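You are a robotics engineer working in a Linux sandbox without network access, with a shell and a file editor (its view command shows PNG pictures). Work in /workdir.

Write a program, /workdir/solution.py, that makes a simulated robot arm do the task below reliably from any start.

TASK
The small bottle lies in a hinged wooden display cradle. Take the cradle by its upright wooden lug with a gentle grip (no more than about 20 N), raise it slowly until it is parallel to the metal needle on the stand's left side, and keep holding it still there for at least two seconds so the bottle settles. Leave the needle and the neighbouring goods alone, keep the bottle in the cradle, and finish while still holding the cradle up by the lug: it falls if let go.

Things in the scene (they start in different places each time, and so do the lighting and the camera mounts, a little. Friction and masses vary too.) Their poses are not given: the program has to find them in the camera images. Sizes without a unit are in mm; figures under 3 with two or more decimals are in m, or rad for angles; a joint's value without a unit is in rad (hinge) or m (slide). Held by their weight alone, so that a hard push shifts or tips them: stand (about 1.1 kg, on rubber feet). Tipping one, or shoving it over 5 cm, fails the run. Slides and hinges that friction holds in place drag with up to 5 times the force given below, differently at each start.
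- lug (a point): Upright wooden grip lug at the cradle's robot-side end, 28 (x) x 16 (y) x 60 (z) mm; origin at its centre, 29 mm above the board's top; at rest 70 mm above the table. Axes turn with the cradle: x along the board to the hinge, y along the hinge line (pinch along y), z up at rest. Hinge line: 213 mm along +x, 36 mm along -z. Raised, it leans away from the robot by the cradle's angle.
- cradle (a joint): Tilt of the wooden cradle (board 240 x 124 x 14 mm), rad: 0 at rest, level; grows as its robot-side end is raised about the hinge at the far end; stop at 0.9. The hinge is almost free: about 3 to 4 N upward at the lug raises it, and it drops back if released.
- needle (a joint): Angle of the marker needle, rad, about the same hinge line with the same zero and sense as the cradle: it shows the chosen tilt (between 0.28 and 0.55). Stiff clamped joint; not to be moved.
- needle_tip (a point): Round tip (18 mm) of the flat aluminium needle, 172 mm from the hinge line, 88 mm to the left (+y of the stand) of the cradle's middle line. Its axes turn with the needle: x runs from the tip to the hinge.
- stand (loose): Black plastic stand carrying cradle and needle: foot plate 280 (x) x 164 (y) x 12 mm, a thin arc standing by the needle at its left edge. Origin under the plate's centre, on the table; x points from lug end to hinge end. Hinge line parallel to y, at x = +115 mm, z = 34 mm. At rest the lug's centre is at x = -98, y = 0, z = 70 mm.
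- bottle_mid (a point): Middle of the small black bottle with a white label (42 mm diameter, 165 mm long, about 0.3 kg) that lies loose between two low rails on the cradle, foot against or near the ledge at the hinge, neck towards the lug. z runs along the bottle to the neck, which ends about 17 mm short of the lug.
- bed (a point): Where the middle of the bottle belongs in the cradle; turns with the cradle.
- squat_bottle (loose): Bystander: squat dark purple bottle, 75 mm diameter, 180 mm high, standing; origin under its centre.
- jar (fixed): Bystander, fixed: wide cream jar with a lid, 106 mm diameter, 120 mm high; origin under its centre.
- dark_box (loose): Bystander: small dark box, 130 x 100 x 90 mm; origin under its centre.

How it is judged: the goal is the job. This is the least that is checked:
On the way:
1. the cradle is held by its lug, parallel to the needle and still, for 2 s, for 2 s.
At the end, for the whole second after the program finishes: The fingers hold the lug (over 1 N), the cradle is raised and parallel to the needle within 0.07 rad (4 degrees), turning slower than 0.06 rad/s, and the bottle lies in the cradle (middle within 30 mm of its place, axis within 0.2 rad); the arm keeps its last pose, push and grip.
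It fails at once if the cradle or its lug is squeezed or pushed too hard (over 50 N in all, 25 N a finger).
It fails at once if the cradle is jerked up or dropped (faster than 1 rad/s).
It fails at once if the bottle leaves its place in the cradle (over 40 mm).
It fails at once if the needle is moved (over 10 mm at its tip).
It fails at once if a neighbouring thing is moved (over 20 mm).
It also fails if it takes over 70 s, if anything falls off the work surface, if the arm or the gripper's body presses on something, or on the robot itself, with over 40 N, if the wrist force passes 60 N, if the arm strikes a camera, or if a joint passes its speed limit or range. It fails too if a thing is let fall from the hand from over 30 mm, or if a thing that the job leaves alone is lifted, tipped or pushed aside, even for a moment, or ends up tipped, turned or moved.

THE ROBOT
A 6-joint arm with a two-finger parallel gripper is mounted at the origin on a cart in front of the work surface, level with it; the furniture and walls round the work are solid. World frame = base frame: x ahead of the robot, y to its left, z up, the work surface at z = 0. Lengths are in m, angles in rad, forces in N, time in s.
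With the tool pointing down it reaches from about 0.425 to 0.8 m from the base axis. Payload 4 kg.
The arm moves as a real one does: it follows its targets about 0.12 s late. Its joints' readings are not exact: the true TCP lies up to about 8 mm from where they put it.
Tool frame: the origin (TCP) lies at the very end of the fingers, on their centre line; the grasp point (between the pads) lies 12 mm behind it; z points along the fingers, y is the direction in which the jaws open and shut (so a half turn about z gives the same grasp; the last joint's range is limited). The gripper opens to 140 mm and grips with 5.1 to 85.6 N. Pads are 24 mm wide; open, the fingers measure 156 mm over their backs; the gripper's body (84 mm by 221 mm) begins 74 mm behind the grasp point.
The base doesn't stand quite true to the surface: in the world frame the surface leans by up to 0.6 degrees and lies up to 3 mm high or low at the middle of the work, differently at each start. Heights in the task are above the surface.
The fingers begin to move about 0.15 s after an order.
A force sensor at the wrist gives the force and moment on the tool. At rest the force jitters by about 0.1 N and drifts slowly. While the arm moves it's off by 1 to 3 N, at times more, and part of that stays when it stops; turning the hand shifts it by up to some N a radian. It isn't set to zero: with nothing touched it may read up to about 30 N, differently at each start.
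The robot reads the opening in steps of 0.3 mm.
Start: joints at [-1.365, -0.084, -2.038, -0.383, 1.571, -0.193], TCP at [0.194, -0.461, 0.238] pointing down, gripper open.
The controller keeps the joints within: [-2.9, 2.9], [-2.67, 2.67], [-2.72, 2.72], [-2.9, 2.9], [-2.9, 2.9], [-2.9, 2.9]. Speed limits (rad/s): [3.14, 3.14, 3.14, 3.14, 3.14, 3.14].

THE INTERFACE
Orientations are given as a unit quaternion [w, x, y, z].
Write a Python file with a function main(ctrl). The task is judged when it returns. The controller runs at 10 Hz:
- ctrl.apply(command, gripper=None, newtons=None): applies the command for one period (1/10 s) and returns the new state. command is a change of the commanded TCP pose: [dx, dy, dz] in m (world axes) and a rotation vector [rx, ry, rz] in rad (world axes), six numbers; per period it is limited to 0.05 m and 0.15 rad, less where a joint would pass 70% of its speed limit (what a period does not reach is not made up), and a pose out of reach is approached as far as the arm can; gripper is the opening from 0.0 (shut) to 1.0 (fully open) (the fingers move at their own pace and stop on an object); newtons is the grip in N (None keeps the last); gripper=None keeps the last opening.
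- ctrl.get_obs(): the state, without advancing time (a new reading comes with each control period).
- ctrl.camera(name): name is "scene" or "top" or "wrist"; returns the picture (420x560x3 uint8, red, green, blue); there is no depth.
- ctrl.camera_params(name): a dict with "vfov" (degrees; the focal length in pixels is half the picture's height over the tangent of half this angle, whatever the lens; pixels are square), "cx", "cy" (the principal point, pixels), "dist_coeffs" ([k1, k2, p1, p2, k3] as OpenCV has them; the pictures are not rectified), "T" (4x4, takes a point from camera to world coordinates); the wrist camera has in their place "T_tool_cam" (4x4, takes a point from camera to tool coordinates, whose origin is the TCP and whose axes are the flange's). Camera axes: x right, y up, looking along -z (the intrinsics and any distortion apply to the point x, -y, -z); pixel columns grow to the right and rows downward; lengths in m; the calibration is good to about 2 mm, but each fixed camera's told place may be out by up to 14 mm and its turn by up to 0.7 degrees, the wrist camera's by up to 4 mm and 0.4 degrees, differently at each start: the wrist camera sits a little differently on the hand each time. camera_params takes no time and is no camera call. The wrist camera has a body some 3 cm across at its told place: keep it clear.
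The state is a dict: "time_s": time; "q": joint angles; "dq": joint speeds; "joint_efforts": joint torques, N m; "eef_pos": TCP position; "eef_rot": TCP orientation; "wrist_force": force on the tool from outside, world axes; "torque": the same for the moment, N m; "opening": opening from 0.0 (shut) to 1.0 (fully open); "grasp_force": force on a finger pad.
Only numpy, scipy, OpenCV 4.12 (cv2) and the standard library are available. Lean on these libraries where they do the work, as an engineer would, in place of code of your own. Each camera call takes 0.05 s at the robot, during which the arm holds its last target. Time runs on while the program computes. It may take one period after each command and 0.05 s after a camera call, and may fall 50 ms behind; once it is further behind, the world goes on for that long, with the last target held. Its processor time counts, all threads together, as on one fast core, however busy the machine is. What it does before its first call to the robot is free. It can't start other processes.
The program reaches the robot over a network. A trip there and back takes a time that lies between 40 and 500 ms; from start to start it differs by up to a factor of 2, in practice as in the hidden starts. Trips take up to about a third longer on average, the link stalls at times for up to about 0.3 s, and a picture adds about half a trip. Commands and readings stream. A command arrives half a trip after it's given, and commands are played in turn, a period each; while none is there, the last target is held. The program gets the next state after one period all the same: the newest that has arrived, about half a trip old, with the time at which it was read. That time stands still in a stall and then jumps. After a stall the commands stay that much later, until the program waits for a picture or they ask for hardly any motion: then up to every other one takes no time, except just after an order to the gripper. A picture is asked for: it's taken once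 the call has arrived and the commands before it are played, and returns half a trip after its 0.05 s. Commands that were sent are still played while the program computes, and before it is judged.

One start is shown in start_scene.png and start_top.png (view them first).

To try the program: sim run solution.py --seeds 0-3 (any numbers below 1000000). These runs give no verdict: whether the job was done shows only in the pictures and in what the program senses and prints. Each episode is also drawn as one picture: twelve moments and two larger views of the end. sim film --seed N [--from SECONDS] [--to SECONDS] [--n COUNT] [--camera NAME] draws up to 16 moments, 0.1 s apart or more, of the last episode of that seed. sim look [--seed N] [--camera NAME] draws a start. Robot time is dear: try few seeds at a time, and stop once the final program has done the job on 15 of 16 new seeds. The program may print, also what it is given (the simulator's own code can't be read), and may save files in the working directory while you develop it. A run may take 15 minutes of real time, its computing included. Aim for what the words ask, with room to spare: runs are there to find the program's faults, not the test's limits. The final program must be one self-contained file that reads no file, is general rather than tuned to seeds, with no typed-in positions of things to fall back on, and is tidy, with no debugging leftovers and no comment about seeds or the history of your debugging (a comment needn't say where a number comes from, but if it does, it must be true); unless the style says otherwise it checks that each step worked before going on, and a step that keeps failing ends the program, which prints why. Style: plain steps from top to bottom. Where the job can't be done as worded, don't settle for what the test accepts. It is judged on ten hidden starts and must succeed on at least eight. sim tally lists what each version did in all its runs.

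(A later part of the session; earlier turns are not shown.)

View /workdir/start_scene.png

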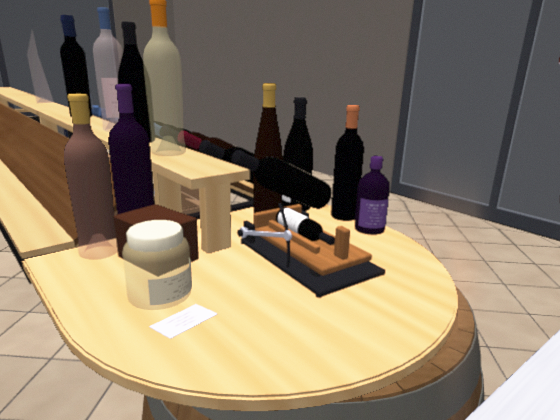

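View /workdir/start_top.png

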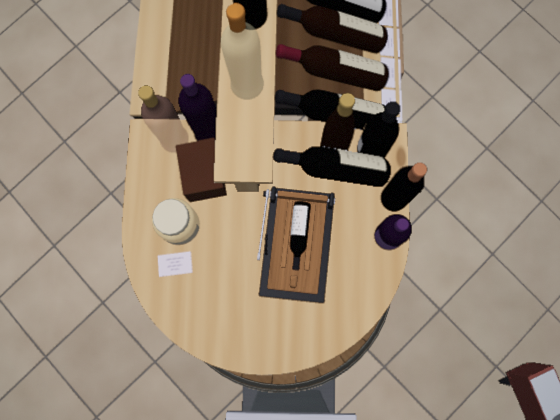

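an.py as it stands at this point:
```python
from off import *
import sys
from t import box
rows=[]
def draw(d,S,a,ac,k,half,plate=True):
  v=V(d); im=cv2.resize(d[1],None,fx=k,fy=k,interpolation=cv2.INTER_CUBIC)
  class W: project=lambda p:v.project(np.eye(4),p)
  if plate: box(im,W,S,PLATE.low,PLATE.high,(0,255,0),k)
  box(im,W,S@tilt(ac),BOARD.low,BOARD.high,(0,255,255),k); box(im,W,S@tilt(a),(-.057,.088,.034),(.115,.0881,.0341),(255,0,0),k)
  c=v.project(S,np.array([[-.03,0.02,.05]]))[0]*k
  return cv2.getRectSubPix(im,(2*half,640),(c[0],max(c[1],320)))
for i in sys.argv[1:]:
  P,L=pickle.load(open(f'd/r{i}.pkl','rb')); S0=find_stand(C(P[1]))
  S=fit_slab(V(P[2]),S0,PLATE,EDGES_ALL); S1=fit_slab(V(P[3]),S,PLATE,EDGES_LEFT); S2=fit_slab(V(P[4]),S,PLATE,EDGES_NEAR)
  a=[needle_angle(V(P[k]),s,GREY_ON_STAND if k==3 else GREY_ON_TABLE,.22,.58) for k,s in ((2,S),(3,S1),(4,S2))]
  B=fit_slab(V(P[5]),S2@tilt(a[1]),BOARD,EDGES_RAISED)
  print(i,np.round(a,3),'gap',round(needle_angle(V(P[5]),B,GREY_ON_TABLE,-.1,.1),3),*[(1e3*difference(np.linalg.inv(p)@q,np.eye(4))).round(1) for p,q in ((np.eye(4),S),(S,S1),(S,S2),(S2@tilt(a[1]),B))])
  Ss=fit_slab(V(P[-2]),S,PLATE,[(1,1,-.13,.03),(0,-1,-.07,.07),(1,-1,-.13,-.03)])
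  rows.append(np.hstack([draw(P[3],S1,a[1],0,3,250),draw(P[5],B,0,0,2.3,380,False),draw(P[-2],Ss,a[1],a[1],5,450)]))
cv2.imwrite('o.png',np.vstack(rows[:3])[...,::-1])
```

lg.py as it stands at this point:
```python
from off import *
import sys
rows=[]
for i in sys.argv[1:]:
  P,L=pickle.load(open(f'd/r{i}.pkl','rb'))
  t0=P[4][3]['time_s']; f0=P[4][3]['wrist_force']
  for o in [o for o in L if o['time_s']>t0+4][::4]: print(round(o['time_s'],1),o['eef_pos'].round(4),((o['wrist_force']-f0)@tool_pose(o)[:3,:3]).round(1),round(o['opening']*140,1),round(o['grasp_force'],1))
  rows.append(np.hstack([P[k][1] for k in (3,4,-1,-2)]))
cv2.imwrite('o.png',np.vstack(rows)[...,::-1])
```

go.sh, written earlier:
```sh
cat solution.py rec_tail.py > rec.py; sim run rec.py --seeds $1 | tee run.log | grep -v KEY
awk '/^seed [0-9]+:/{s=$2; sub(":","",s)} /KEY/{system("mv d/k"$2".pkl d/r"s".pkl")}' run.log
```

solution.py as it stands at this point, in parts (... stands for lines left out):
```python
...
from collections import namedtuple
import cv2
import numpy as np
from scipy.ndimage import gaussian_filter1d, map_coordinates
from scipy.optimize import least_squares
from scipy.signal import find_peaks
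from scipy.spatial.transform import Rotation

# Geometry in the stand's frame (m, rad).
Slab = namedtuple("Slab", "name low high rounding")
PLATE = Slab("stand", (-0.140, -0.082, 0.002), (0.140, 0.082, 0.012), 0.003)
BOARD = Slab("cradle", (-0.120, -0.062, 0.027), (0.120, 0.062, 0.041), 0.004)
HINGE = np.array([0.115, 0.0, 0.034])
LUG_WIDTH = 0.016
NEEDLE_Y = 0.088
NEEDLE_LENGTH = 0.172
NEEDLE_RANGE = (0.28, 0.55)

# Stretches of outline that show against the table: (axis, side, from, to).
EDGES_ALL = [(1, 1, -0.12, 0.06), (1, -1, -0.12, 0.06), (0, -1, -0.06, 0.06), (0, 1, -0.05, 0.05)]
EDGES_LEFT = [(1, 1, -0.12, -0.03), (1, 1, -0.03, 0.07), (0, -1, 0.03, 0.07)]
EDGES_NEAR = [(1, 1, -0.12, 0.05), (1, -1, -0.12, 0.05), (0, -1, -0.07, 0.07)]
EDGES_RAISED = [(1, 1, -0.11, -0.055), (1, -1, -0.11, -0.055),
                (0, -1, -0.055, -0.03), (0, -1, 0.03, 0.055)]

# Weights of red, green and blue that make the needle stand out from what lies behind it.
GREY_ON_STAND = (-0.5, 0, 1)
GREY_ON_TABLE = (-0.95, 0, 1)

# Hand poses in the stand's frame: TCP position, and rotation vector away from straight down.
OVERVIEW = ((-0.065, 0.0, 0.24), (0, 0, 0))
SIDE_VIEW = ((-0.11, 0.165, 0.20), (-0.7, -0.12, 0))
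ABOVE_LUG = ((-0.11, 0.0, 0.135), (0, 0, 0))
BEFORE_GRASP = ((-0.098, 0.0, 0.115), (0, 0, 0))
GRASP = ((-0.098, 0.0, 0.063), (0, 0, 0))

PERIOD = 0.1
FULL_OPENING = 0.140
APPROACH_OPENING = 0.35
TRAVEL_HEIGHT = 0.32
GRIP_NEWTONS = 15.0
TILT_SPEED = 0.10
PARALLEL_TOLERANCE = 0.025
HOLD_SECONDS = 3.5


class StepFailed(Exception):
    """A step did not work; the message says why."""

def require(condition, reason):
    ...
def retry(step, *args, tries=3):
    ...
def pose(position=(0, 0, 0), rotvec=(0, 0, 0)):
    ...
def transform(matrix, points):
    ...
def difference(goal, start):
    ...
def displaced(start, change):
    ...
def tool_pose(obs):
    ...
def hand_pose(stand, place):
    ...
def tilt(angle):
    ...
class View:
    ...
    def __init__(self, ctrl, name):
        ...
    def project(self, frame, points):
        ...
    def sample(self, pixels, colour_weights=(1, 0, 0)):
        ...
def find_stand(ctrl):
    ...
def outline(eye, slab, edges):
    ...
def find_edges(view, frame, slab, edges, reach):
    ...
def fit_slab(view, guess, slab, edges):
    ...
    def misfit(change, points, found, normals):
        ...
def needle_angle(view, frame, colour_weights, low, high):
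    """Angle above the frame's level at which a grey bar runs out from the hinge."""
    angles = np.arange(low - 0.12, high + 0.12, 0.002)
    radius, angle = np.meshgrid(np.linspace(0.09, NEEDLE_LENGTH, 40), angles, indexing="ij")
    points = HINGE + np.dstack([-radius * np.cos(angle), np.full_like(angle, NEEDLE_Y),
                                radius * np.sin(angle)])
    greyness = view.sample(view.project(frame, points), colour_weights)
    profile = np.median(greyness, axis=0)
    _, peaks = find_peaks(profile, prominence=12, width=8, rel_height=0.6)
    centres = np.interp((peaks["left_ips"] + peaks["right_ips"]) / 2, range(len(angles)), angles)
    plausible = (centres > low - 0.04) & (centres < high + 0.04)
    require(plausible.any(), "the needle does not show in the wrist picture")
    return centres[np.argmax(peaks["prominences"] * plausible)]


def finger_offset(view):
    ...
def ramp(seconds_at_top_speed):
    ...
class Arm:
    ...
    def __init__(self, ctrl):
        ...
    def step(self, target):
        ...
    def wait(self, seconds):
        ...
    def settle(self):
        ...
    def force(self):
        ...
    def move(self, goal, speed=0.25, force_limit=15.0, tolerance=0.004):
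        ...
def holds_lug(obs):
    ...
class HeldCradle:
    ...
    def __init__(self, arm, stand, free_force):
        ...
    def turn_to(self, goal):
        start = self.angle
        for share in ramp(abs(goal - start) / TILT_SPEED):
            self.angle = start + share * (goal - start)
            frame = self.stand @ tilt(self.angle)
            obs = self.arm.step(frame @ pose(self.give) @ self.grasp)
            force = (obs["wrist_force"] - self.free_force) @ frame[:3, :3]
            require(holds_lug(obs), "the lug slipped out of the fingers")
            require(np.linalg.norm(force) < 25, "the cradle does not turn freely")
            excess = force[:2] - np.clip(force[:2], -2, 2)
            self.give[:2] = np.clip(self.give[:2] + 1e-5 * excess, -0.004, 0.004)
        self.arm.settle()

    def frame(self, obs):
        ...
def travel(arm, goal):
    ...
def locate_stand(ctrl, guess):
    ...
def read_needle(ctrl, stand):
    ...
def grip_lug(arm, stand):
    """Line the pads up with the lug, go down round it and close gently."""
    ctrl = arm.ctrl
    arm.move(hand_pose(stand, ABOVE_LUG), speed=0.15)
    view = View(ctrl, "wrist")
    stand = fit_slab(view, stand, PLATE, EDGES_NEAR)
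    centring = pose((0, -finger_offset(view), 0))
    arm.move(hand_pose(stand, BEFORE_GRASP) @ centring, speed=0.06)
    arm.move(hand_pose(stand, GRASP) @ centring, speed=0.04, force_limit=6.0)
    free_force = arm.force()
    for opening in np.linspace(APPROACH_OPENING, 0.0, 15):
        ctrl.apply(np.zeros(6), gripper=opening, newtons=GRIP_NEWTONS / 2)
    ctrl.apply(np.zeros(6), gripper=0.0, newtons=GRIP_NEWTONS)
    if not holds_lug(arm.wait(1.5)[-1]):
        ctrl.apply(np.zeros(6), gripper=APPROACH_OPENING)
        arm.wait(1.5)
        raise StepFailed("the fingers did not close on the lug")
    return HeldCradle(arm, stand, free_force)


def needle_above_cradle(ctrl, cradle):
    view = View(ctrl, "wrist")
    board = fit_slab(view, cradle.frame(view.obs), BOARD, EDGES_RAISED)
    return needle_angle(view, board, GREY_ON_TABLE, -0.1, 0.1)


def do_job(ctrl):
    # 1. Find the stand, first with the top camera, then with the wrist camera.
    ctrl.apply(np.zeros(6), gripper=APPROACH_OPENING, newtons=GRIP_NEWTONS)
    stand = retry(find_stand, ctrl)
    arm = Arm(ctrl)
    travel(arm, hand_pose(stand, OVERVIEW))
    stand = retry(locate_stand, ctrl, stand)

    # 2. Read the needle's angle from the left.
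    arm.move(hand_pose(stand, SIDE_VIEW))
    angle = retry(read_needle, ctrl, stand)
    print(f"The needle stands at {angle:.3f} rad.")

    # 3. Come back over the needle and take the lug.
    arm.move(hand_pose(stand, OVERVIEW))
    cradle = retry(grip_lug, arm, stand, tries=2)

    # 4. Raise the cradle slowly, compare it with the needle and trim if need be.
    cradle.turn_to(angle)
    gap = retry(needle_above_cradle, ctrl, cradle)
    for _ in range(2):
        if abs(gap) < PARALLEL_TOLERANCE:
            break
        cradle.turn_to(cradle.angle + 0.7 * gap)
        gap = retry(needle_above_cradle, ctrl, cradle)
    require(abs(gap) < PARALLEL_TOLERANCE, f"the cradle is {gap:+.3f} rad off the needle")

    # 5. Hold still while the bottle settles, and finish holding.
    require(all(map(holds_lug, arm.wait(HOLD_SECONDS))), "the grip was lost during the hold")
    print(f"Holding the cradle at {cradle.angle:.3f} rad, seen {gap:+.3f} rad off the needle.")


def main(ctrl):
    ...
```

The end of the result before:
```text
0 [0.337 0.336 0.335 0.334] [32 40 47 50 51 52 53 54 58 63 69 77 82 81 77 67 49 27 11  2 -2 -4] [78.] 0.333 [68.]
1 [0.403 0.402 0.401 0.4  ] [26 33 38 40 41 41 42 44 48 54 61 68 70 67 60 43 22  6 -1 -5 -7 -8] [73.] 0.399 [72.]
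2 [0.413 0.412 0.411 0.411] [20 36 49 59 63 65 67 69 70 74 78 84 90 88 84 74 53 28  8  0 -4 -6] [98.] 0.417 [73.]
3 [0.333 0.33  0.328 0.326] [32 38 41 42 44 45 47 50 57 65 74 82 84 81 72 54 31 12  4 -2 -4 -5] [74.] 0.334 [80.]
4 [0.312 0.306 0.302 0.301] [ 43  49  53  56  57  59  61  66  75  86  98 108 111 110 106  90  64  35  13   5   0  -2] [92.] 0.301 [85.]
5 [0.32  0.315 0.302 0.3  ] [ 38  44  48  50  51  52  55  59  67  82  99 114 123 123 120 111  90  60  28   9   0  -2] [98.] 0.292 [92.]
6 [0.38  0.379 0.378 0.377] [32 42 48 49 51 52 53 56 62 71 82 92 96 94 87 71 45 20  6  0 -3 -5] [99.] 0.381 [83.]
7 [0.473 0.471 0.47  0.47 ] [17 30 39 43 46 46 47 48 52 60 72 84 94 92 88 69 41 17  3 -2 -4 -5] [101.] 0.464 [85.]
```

```bash
cd /workdir; sed -i 's/rel_height=0.6)/rel_height=0.8)/' solution.py; python3 an.py 0 1 2 3 4 5 6 7 | cut -c1-36
for s in $(seq 8 31); do sim look --seed $s | awk '{print $2}'; done > looks.txt; python3 -c "
import cv2,numpy as np
I=[cv2.putText(cv2.resize(cv2.imread(f.strip())[160:320,200:430],None,fx=1.5,fy=1.5),str(8+i),(5,230),0,1,(255,0,0),2) for i,f in enumerate(open('looks.txt'))]
cv2.imwrite('o.png',np.vstack([np.hstack(I[k:k+6]) for k in range(0,24,6)]))"
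```

View /workdir/o.png

```text
0 [0.313 0.335 0.333] gap 0.007 [ 58
1 [0.379 0.401 0.399] gap 0.01 [544.
2 [0.406 0.411 0.414] gap 0.002 [ 57
3 [0.315 0.328 0.332] gap -0.008 [54
4 [0.276 0.302 0.3  ] gap -0.023 [55
5 [0.272 0.302 0.29 ] gap -0.042 [59
6 [0.371 0.378 0.379] gap -0.008 [56
7 [0.453 0.47  0.463] gap -0.014 [ 5
```

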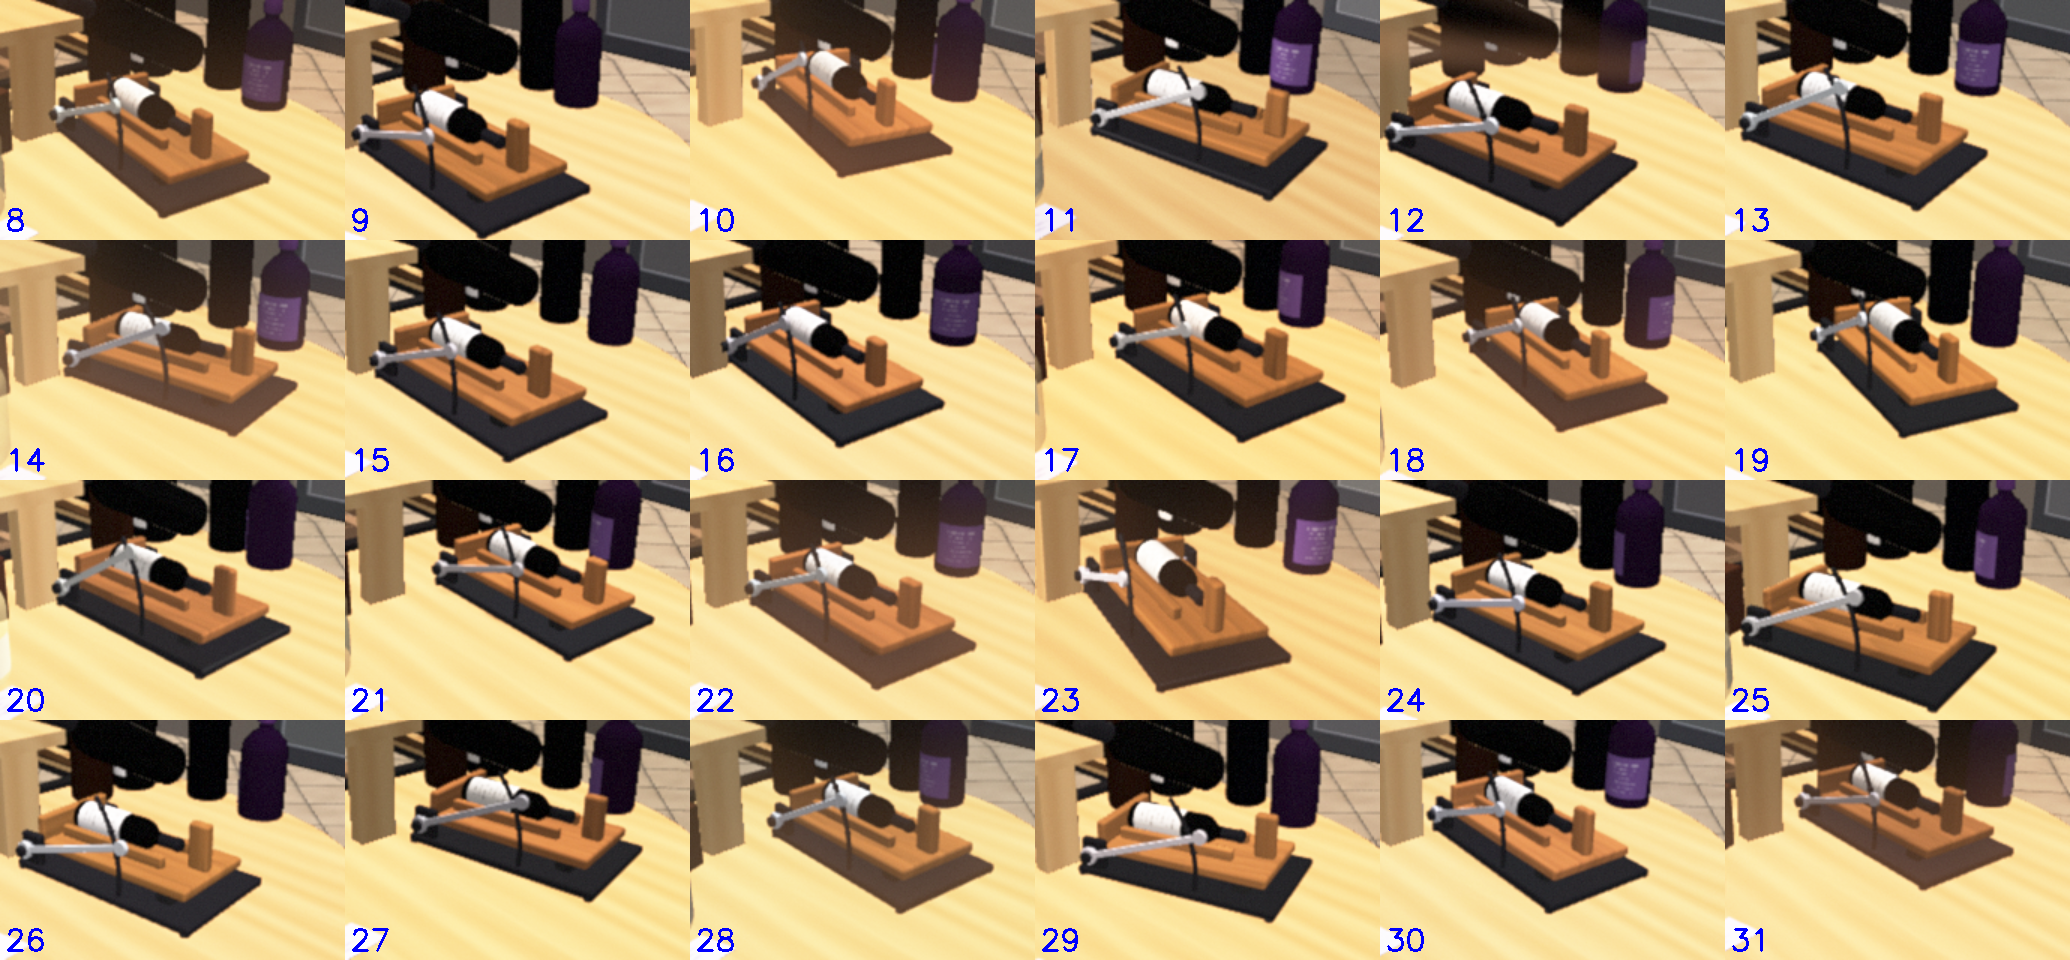

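```bash
cd /workdir; bash go.sh 10,14,20,23; python3 an.py 10 14 20 23
```

View /workdir/o.png

```text
seed 10: ran (38.15 s, 0.38 s of it while the program computed)
  peaks (forces smoothed over 0.04 s; joint_speed as a share of its limit): {'wrist_N': 9.1, 'joint_speed': 0.24}
  printed:
    The needle stands at 0.514 rad.
    Holding the cradle at 0.514 rad, seen +0.009 rad off the needle.
seed 14: ran (37.38 s, 0.42 s of it while the program computed)
  peaks (forces smoothed over 0.04 s; joint_speed as a share of its limit): {'wrist_N': 6.56, 'joint_speed': 0.25}
  printed:
    The needle stands at 0.478 rad.
    Holding the cradle at 0.478 rad, seen +0.005 rad off the needle.
seed 20: ran (38.32 s, 0.38 s of it while the program computed)
  peaks (forces smoothed over 0.04 s; joint_speed as a share of its limit): {'wrist_N': 6.75, 'joint_speed': 0.27}
  printed:
    The needle stands at 0.549 rad.
    Holding the cradle at 0.549 rad, seen +0.009 rad off the needle.
seed 23: ran (35.78 s, 0.41 s of it while the program computed)
  peaks (forces smoothed over 0.04 s; joint_speed as a share of its limit): {'wrist_N': 5.57, 'joint_speed': 0.28}
  printed:
    The needle stands at 0.352 rad.
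    Holding the cradle at 0.352 rad, seen +0.018 rad off the needle.
seed 10 drawn, picture: /workdir/pics/film_25_10.png
seed 14 drawn, picture: /workdir/pics/film_25_14.png
seed 20 drawn, picture: /workdir/pics/film_25_20.png
seed 23 drawn, picture: /workdir/pics/film_25_23.png
4 run
10 [0.508 0.514 0.51 ] gap 0.008 [ 590.5   -9.1   -8.8    0.4    2.9 -246.3] [ 3.  -5.5  1.3 -0.2  0.8  7.3] [ 0.5 -0.7 -0.1  0.7 13.1 -0. ] [-1.9  0.4  1.   1.3 -0.9 -0.4]
14 [0.473 0.478 0.48 ] gap 0.006 [571.2 -15.6  -7.2   0.6   0.8 179.8] [ 0.5 -3.6  1.6  0.   0.2  2.9] [ 0.4 -0.5  0.1  1.8  2.1 -0.4] [-0.5 -0.5  1.7 -3.7  0.4 -6.1]
20 [0.552 0.549 0.551] gap 0.01 [550.7  22.9  -6.5  -1.9   0.5  13.7] [ 0.9 -3.9  1.5  0.   0.1  2.1] [ 0.5 -0.8  0.   0.6  5.7  0.6] [-17.6  -0.8   1.8  -9.3  -0.1  -8.4]
23 [0.375 0.352 0.38 ] gap 0.017 [ 540.8   49.8   -2.8   -1.3    1.5 -294. ] [ 1.7 -2.4  0.8 -0.1  0.3 -1. ] [ 0.7 -0.6 -0.  -0.6  4.6 -0.3] [ 0.1 -0.3  1.8 -4.   1.1 -3.8]
```

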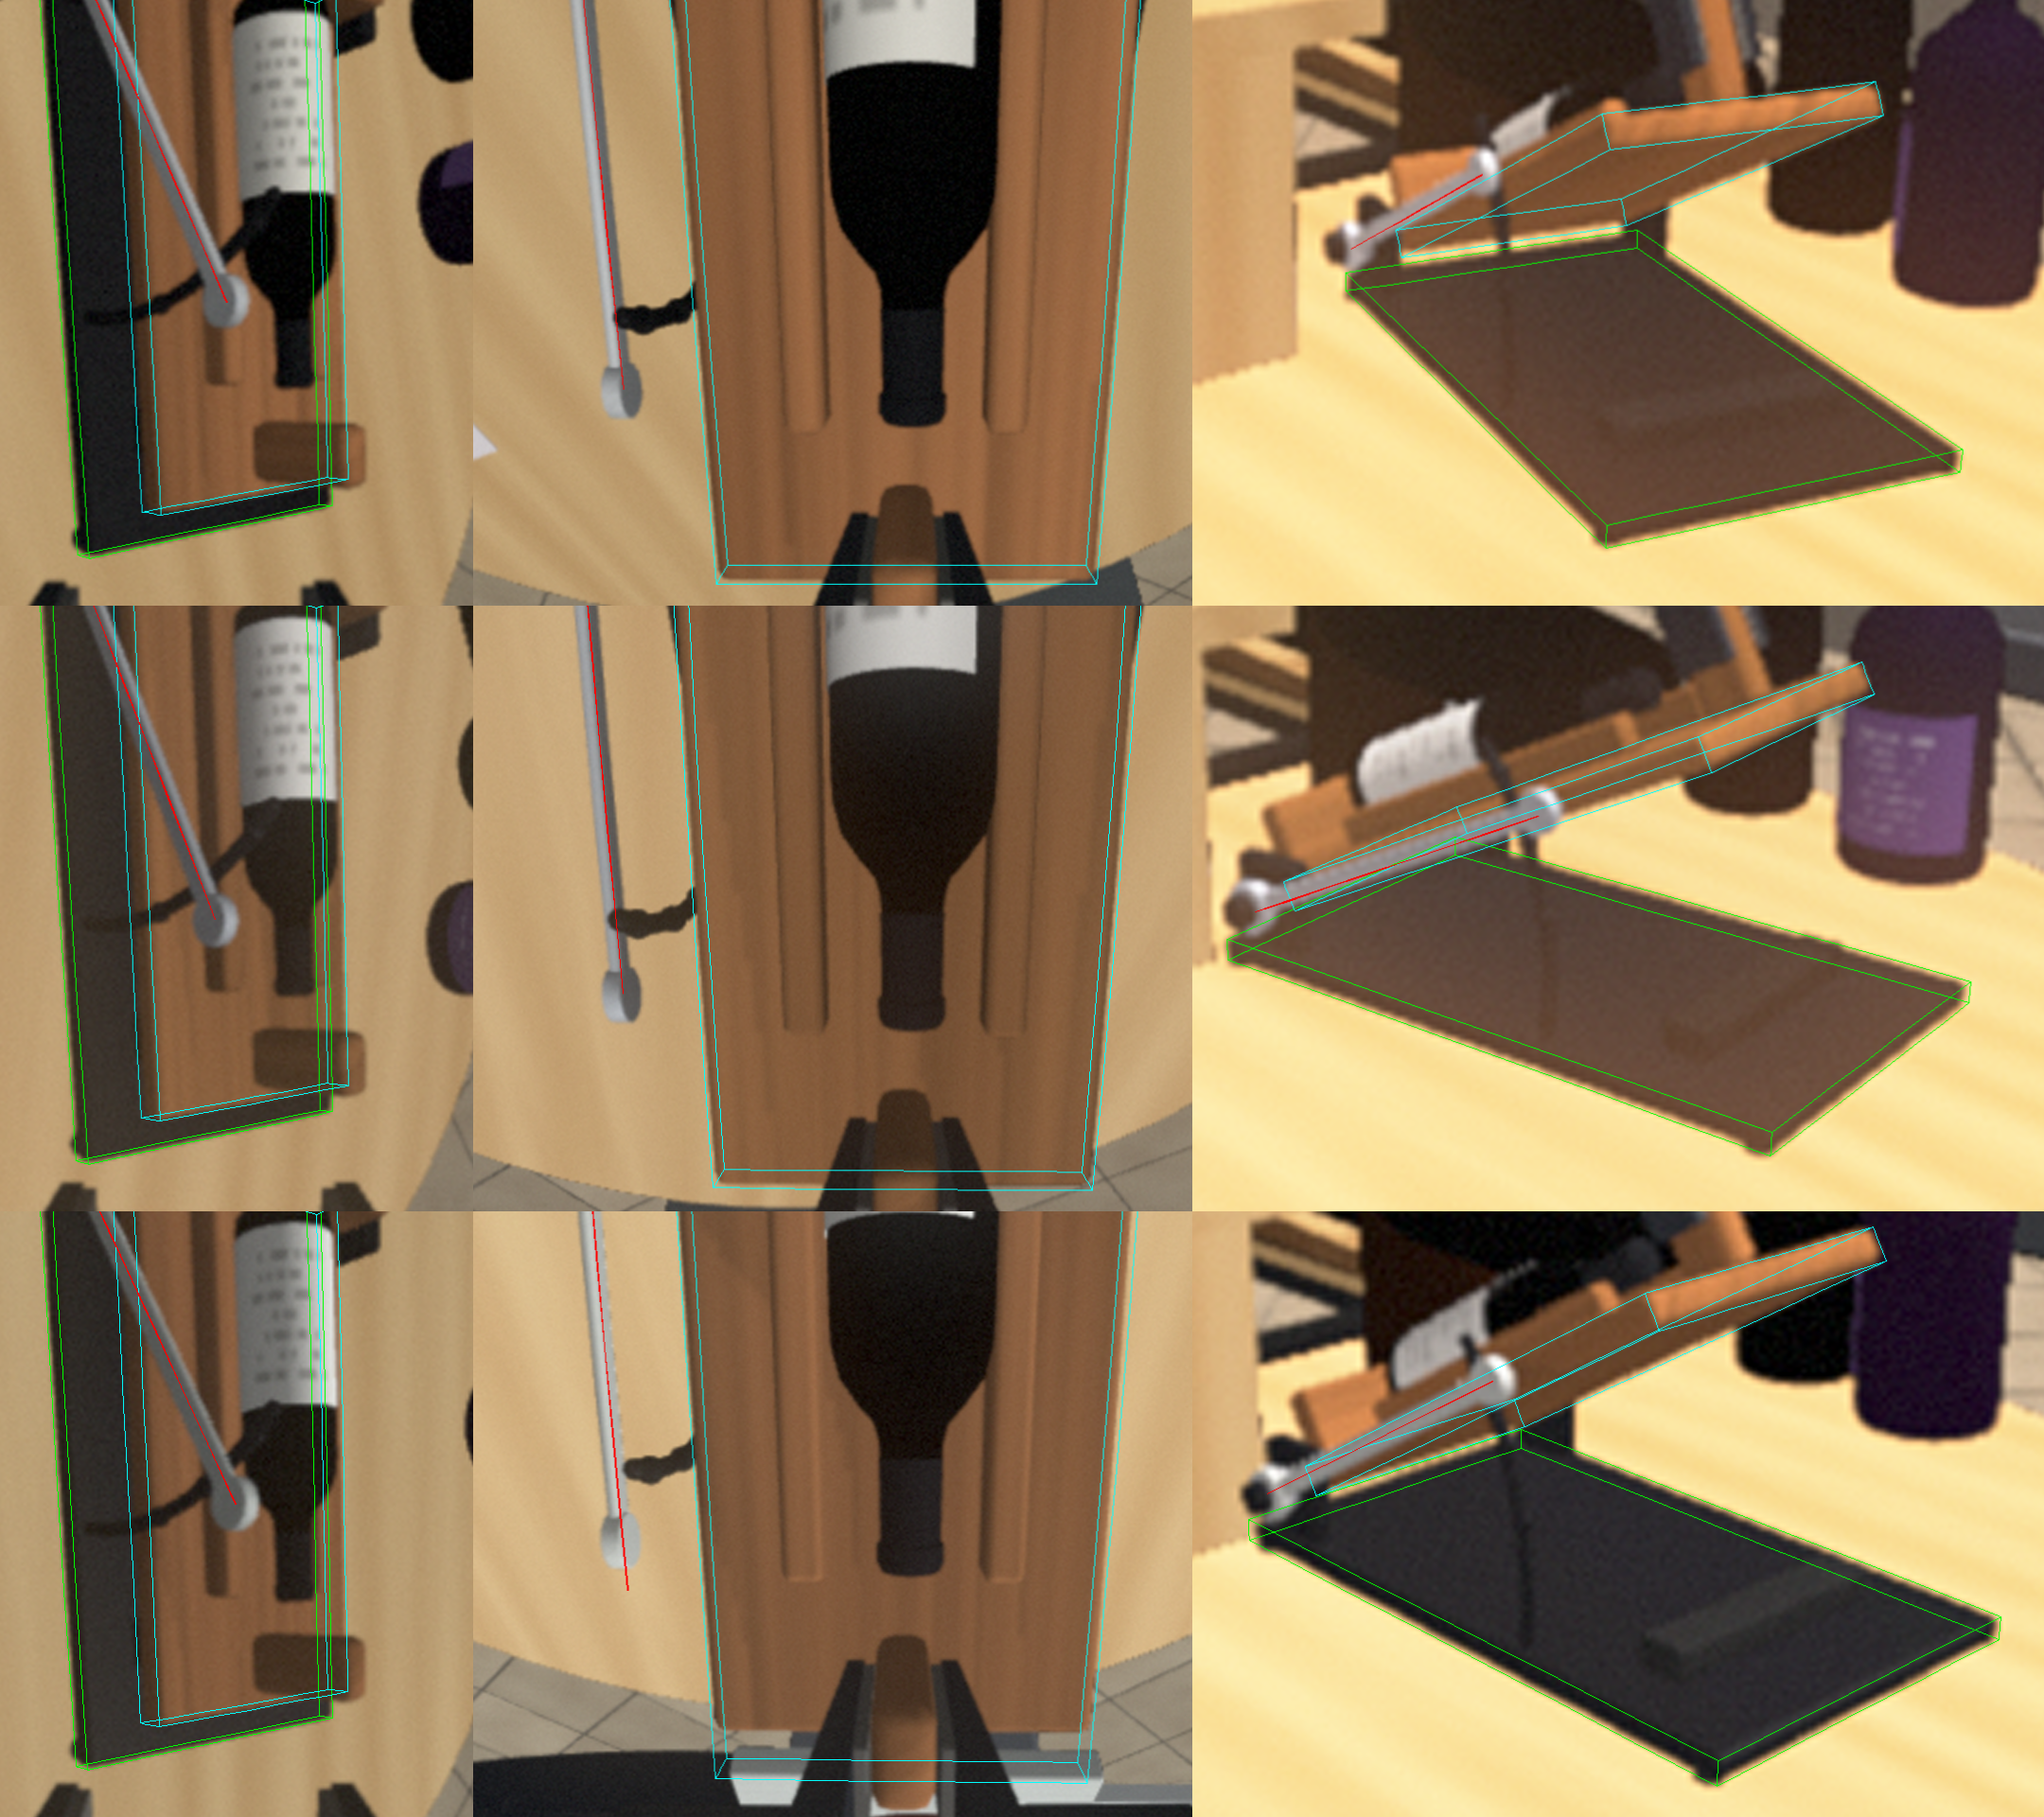

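```bash
cd /workdir; python3 - <<'E'
s=open('solution.py').read()
def rep(a,b):
    global s
    assert a in s,a
    s=s.replace(a,b)
rep(s[s.index("EDGES_RAISED ="):s.index("\n# Weights of")],"EDGES_RAISED = [(1, 1, -0.11, -0.05), (1, -1, -0.11, -0.05)]\n")
rep("NEEDLE_Y =","BOTTLE_NECK = np.linspace((-0.05, 0.0, 0.062), (-0.01, 0.0, 0.062), 20)\nNEEDLE_Y =")
rep("def do_job(ctrl):",'''def check_bottle(ctrl, cradle):
    """The bottle's black neck and shoulder must show on the cradle's middle line."""
    view = View(ctrl, "wrist")
    board = cradle.frame(view.obs)
    neck = np.median(view.sample(view.project(board, BOTTLE_NECK)))
    wood = np.median(view.sample(view.project(board, BOTTLE_NECK + (0, -0.04, 0))))
    require(neck < 0.7 * wood, "the bottle is not in its place in the cradle")


def do_job(ctrl):''')
rep('''during the hold")
''','''during the hold")
    retry(check_bottle, ctrl, cradle)
''')
open('solution.py','w').write(s)
E
python3 an.py 23 20 3 10 14 0 1 2 4 5 6 7; python3 lg.py 10 | tail -42; python3 an.py 23 20 >/dev/null
```

View /workdir/o.png

View /workdir/pics/film_25_10.png

```text
23 [0.375 0.352 0.38 ] gap 0.012 [ 540.8   49.8   -2.8   -1.3    1.5 -294. ] [ 1.7 -2.4  0.8 -0.1  0.3 -1. ] [ 0.7 -0.6 -0.  -0.6  4.6 -0.3] [ 0.  -0.   1.9 -0.   0.3 -1.4]
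20 [0.552 0.549 0.551] gap -0.001 [550.7  22.9  -6.5  -1.9   0.5  13.7] [ 0.9 -3.9  1.5  0.   0.1  2.1] [ 0.5 -0.8  0.   0.6  5.7  0.6] [ 0.  -0.2  1.7  0.   0.6 -3.2]
3 [0.315 0.328 0.332] gap -0.004 [540.1  -7.9  -9.4   0.4  -0.1  54.5] [ 0.7 -4.   1.6  0.2 -0.2  0.9] [ 0.2 -0.8 -0.3  4.2  1.2  0.7] [ 0.  -0.4  2.4  0.   1.3 -2.8]
10 [0.508 0.514 0.51 ] gap 0.01 [ 590.5   -9.1   -8.8    0.4    2.9 -246.3] [ 3.  -5.5  1.3 -0.2  0.8  7.3] [ 0.5 -0.7 -0.1  0.7 13.1 -0. ] [ 0.   0.3  1.  -0.  -0.7 -1.4]
14 [0.473 0.478 0.48 ] gap 0.002 [571.2 -15.6  -7.2   0.6   0.8 179.8] [ 0.5 -3.6  1.6  0.   0.2  2.9] [ 0.4 -0.5  0.1  1.8  2.1 -0.4] [-0.  -0.3  1.7  0.   0.3 -4.4]
0 [0.313 0.335 0.333] gap 0.008 [ 587.3  -23.    -5.1    1.8    3.3 -301.3] [ 2.1 -3.9  1.2  0.1  0.1  5. ] [ 0.5 -1.1  0.   3.9  6.2 -0.2] [ 0.   0.   1.1 -0.  -0.7 -1.5]
1 [0.379 0.401 0.399] gap 0.01 [544.4  49.3  -7.4   1.1   3.4 324.3] [ 1.3 -3.9  1.4 -0.1  0.6  9.4] [ 0.9  0.   0.1  2.6 12.9  0.1] [-0.  -0.   0.9  0.  -0.3 -1.1]
2 [0.406 0.411 0.414] gap 0.001 [ 572.9    4.1  -10.     1.6    1.6 -205.2] [ 1.7 -5.6  1.5  0.   0.2  4. ] [ 0.3 -0.2  0.3  1.   5.1  0.6] [ 0.   0.1  2.1 -0.   0.6  0.7]
4 [0.276 0.302 0.3  ] gap -0.021 [556.7 -17.2  -7.7   0.5   3.7 324.9] [ 0.4 -6.4  1.9 -0.2  0.8  8. ] [ 1.  -0.  -0.1  3.7 12.3  0.2] [ 0.  -0.5  2.6  0.   2.5  0. ]
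5 [0.272 0.302 0.29 ] gap -0.037 [591.1 -33.  -11.2   4.2   0.8 252.6] [-0.2 -5.9  2.2  0.1  0.2  5.8] [ 0.3 -0.2  0.   1.9  3.9  0.6] [ 0.   0.2  3.8 -0.  19.  -2.7]
6 [0.371 0.378 0.379] gap -0.007 [566.    5.4  -2.6   1.5   3.6 -88.1] [ 1.6 -2.9  1.1 -0.2  0.7  6.5] [ 0.9 -0.5 -0.3  1.5 14.5 -0.3] [ 0.  -0.2  2.5  0.   1.4 -2.5]
7 [0.453 0.47  0.463] gap -0.011 [ 558.   -27.3   -6.7    1.3    1.8 -197.9] [ 1.7 -4.3  1.4 -0.1  0.4  2.2] [ 0.8 -0.  -0.2  2.8  7.6  0.2] [ 0.   0.1  2.4 -0.   0.4  0.8]
19.7 [0.4962 0.0113 0.0557] [-0.2  0.1 -0.1] 49.1 0.0
20.1 [0.4962 0.0113 0.0555] [-0.2  0.2 -0.1] 49.1 0.0
20.5 [0.4962 0.0113 0.0555] [-0.1  0.2 -0.2] 49.1 0.0
20.9 [0.4961 0.0113 0.0555] [-0.2  0.3 -0.2] 49.1 0.0
21.3 [0.4961 0.0113 0.0555] [-0.2  0.3 -0.2] 35.6 0.0
21.7 [0.4961 0.0113 0.0555] [-0.2  0.3 -0.1] 21.8 0.0
22.1 [0.496  0.0109 0.0555] [-0.6  1.7 -0.7] 15.9 7.5
22.5 [0.496  0.0109 0.0555] [-0.8  1.6 -0.9] 15.9 15.0
22.9 [0.496  0.0109 0.0555] [-0.7  1.6 -0.8] 15.9 15.0
23.3 [0.496  0.0109 0.0555] [-0.8  1.6 -0.8] 15.9 15.0
23.7 [0.496  0.0109 0.0555] [-0.8  1.6 -0.8] 15.9 15.0
24.1 [0.496  0.0109 0.0555] [ 0.4  1.8 -1.5] 15.9 15.0
24.5 [0.4962 0.0109 0.0574] [3.2 3.  2.9] 15.9 15.0
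24.9 [0.4966 0.011  0.0604] [1.2 4.  2.5] 15.9 15.0
25.3 [0.4973 0.011  0.0649] [-2.   4.3  2.1] 15.9 15.0
25.7 [0.4982 0.0108 0.0701] [-4.3  4.2  1.4] 15.9 15.0
26.1 [0.4995 0.0104 0.0764] [-3.5  3.9  1.2] 15.9 15.0
26.5 [0.5011 0.01   0.0834] [-4.   3.9  1.1] 15.9 15.0
26.9 [0.5031 0.0096 0.0905] [-4.4  3.8  1.4] 15.9 15.0
27.3 [0.5056 0.0089 0.0986] [-3.6  2.9  1.5] 15.9 15.0
27.7 [0.5085 0.0082 0.1067] [-5.9  4.1  1.2] 15.9 15.0
28.1 [0.5118 0.0075 0.1145] [-5.8  3.6  1.3] 15.9 15.0
28.5 [0.5151 0.0067 0.1219] [-7.   2.8  0.4] 15.9 15.0
28.9 [0.5187 0.0059 0.1289] [-6.9  2.8  0.1] 15.9 15.0
29.3 [0.5221 0.005  0.1353] [-8.7  2.7  0.7] 15.9 15.0
29.7 [0.5256 0.0042 0.1414] [-8.9  3.1  0.7] 15.9 15.0
30.1 [0.5286 0.0034 0.1465] [-9.1  2.5  0.3] 15.9 15.0
30.5 [0.5313 0.0027 0.1506] [-8.4  2.4  0.2] 15.9 15.0
30.9 [0.5334 0.0022 0.1537] [-8.   2.5  0.4] 15.9 15.0
31.3 [0.5347 0.0019 0.1556] [-6.8  2.2  0.6] 15.9 15.0
31.7 [0.5351 0.0018 0.1562] [-5.5  2.2  0.8] 15.9 15.0
32.1 [0.5351 0.0018 0.1562] [-5.4  2.2  0.8] 15.9 15.0
32.7 [0.5351 0.0018 0.1562] [-5.4  2.3  0.9] 15.9 15.0
33.2 [0.5351 0.0018 0.1562] [-5.4  2.3  0.9] 15.9 15.0
33.6 [0.5351 0.0018 0.1562] [-5.4  2.2  0.8] 15.9 15.0
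34.0 [0.5351 0.0018 0.1562] [-5.5  2.2  0.9] 15.9 15.0
34.4 [0.5351 0.0018 0.1562] [-5.4  2.3  0.9] 15.9 15.0
34.8 [0.5351 0.0018 0.1562] [-5.4  2.3  0.8] 15.9 15.0
35.2 [0.5351 0.0018 0.1562] [-5.5  2.3  0.9] 15.9 15.0
35.6 [0.5351 0.0018 0.1562] [-5.5  2.3  0.8] 15.9 15.0
36.0 [0.5351 0.0018 0.1562] [-5.4  2.3  0.7] 15.9 15.0
```

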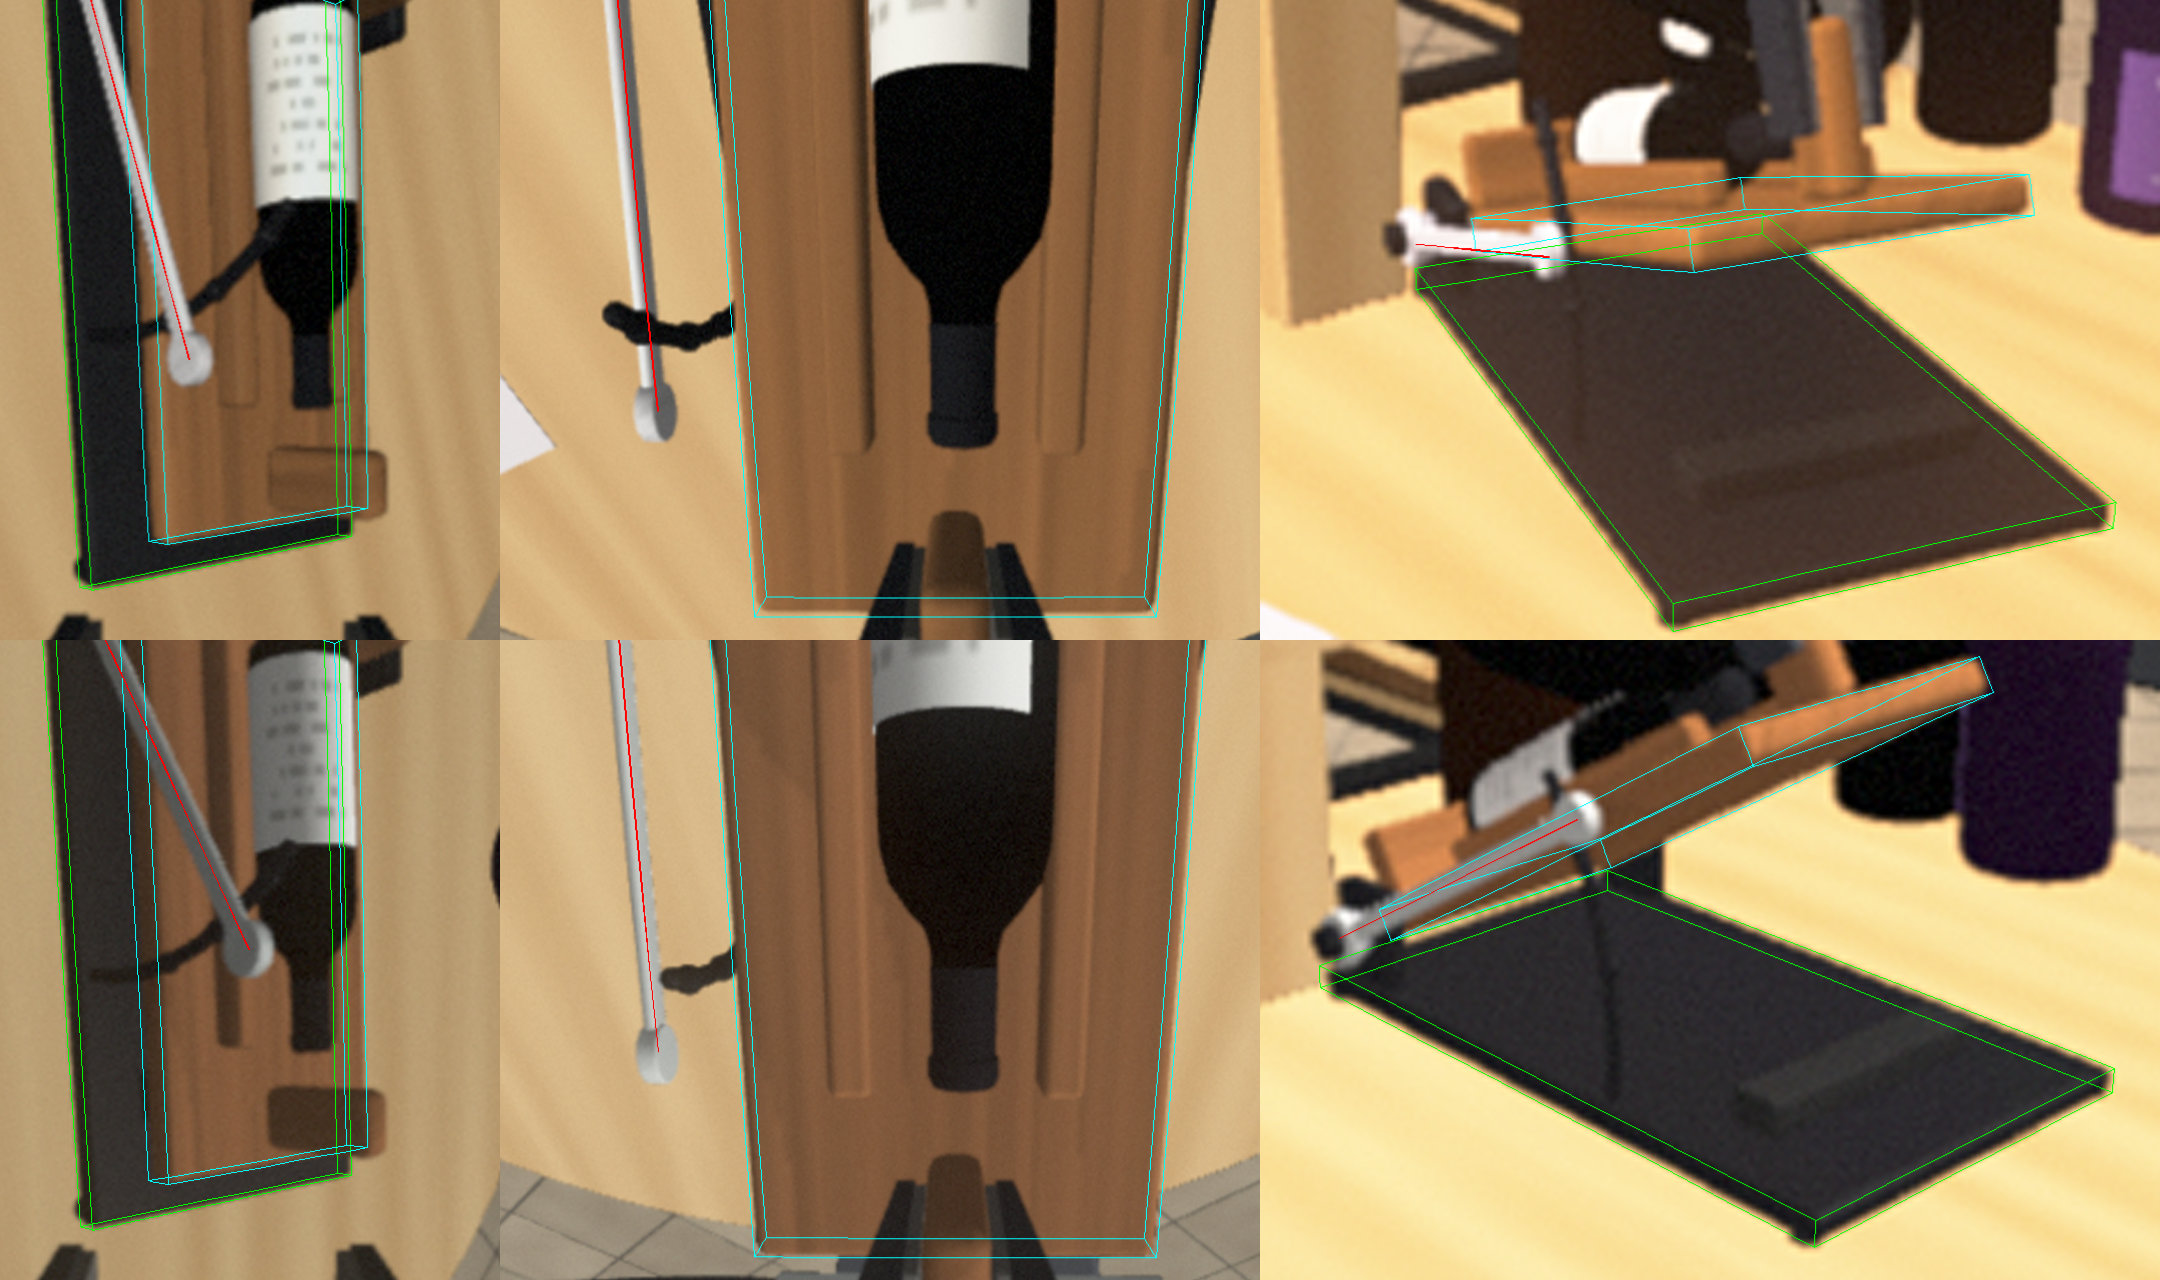

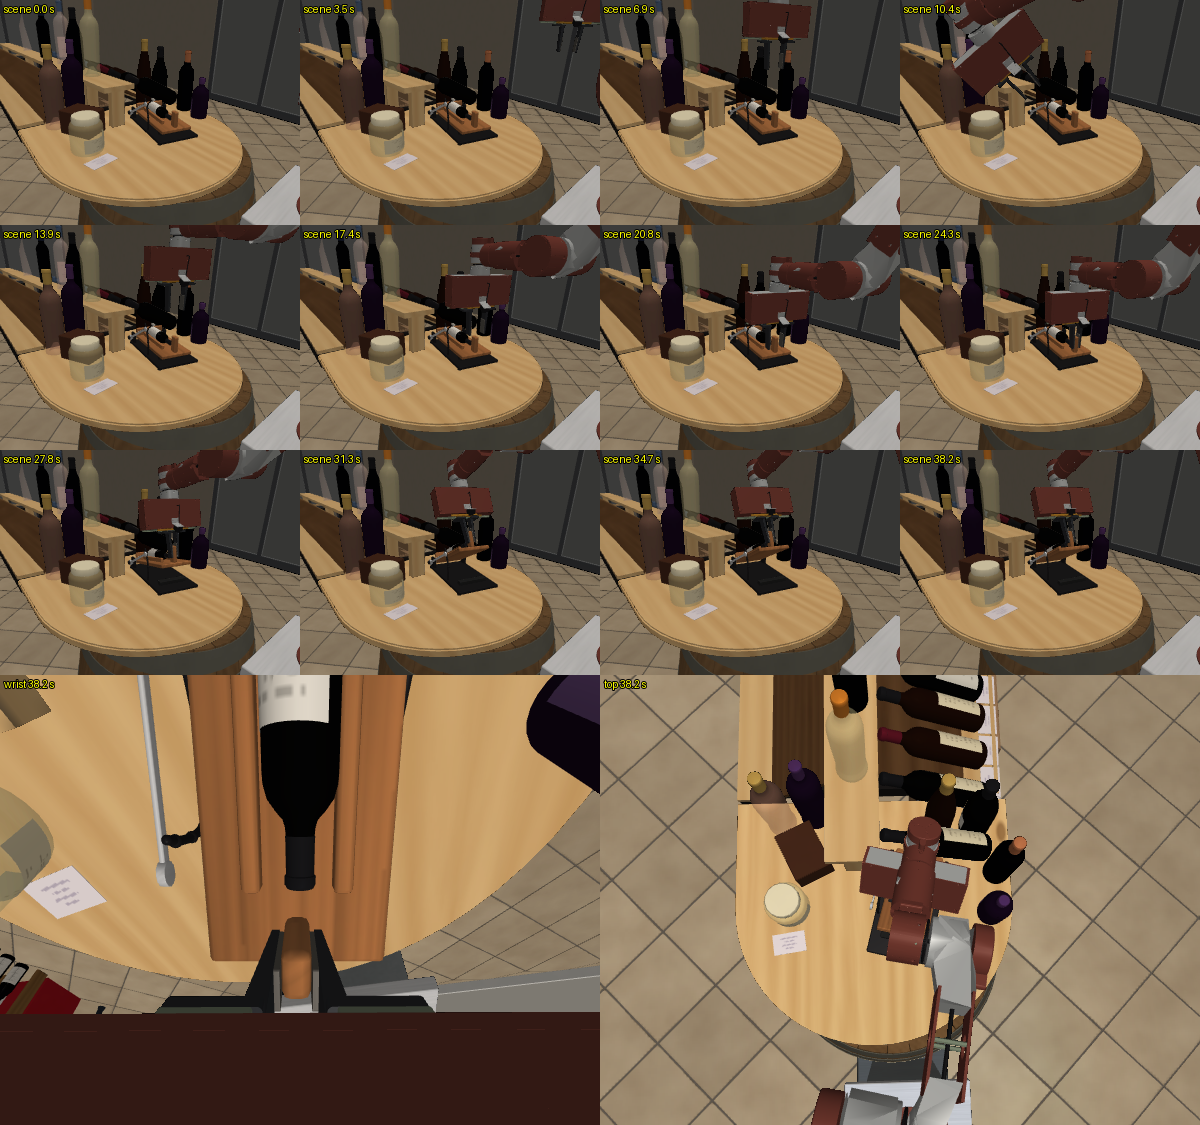

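```bash
cd /workdir; python3 - <<'E'
s=open('solution.py').read()
def rep(a,b):
    global s
    assert a in s,a
    s=s.replace(a,b)
rep("TILT_SPEED = 0.10\n","TILT_SPEED = 0.08\nGIVE_PER_NEWTON = 2e-5  # How far the hand yields in one period.\n")
rep("1e-5 * excess, -0.004, 0.004","GIVE_PER_NEWTON * excess, -0.004, 0.004")
rep("force_limit=6.0","force_limit=8.0")
open('solution.py','w').write(s)
E
sim run solution.py --seeds 100-103
```

```text
seed 100: ran (35.6 s, 0.38 s of it while the program computed)
  peaks (forces smoothed over 0.04 s; joint_speed as a share of its limit): {'wrist_N': 5.56, 'joint_speed': 0.27}
  printed:
    The needle stands at 0.322 rad.
    Holding the cradle at 0.322 rad, seen -0.000 rad off the needle.
seed 101: ran (40.04 s, 0.39 s of it while the program computed)
  peaks (forces smoothed over 0.04 s; joint_speed as a share of its limit): {'wrist_N': 5.95, 'joint_speed': 0.27}
  printed:
    The needle stands at 0.539 rad.
    Holding the cradle at 0.539 rad, seen +0.009 rad off the needle.
seed 102: ran (38.45 s, 0.37 s of it while the program computed)
  peaks (forces smoothed over 0.04 s; joint_speed as a share of its limit): {'wrist_N': 5.43, 'joint_speed': 0.25}
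  printed:
    The needle stands at 0.425 rad.
    Holding the cradle at 0.425 rad, seen -0.017 rad off the needle.
seed 103: ran (9.86 s, 0.53 s of it while the program computed)
  peaks (forces smoothed over 0.04 s; joint_speed as a share of its limit): {'wrist_N': 0.86, 'joint_speed': 0.16}
  printed:
    Trying again: only 54% of the stand's outline fits the wrist picture
    Trying again: only 54% of the stand's outline fits the wrist picture
    Stopped: only 56% of the stand's outline fits the wrist picture.
seed 100 drawn, picture: /workdir/pics/film_29_100.png
seed 101 drawn, picture: /workdir/pics/film_29_101.png
seed 102 drawn, picture: /workdir/pics/film_29_102.png
seed 103 drawn, picture: /workdir/pics/film_29_103.png
4 run
```

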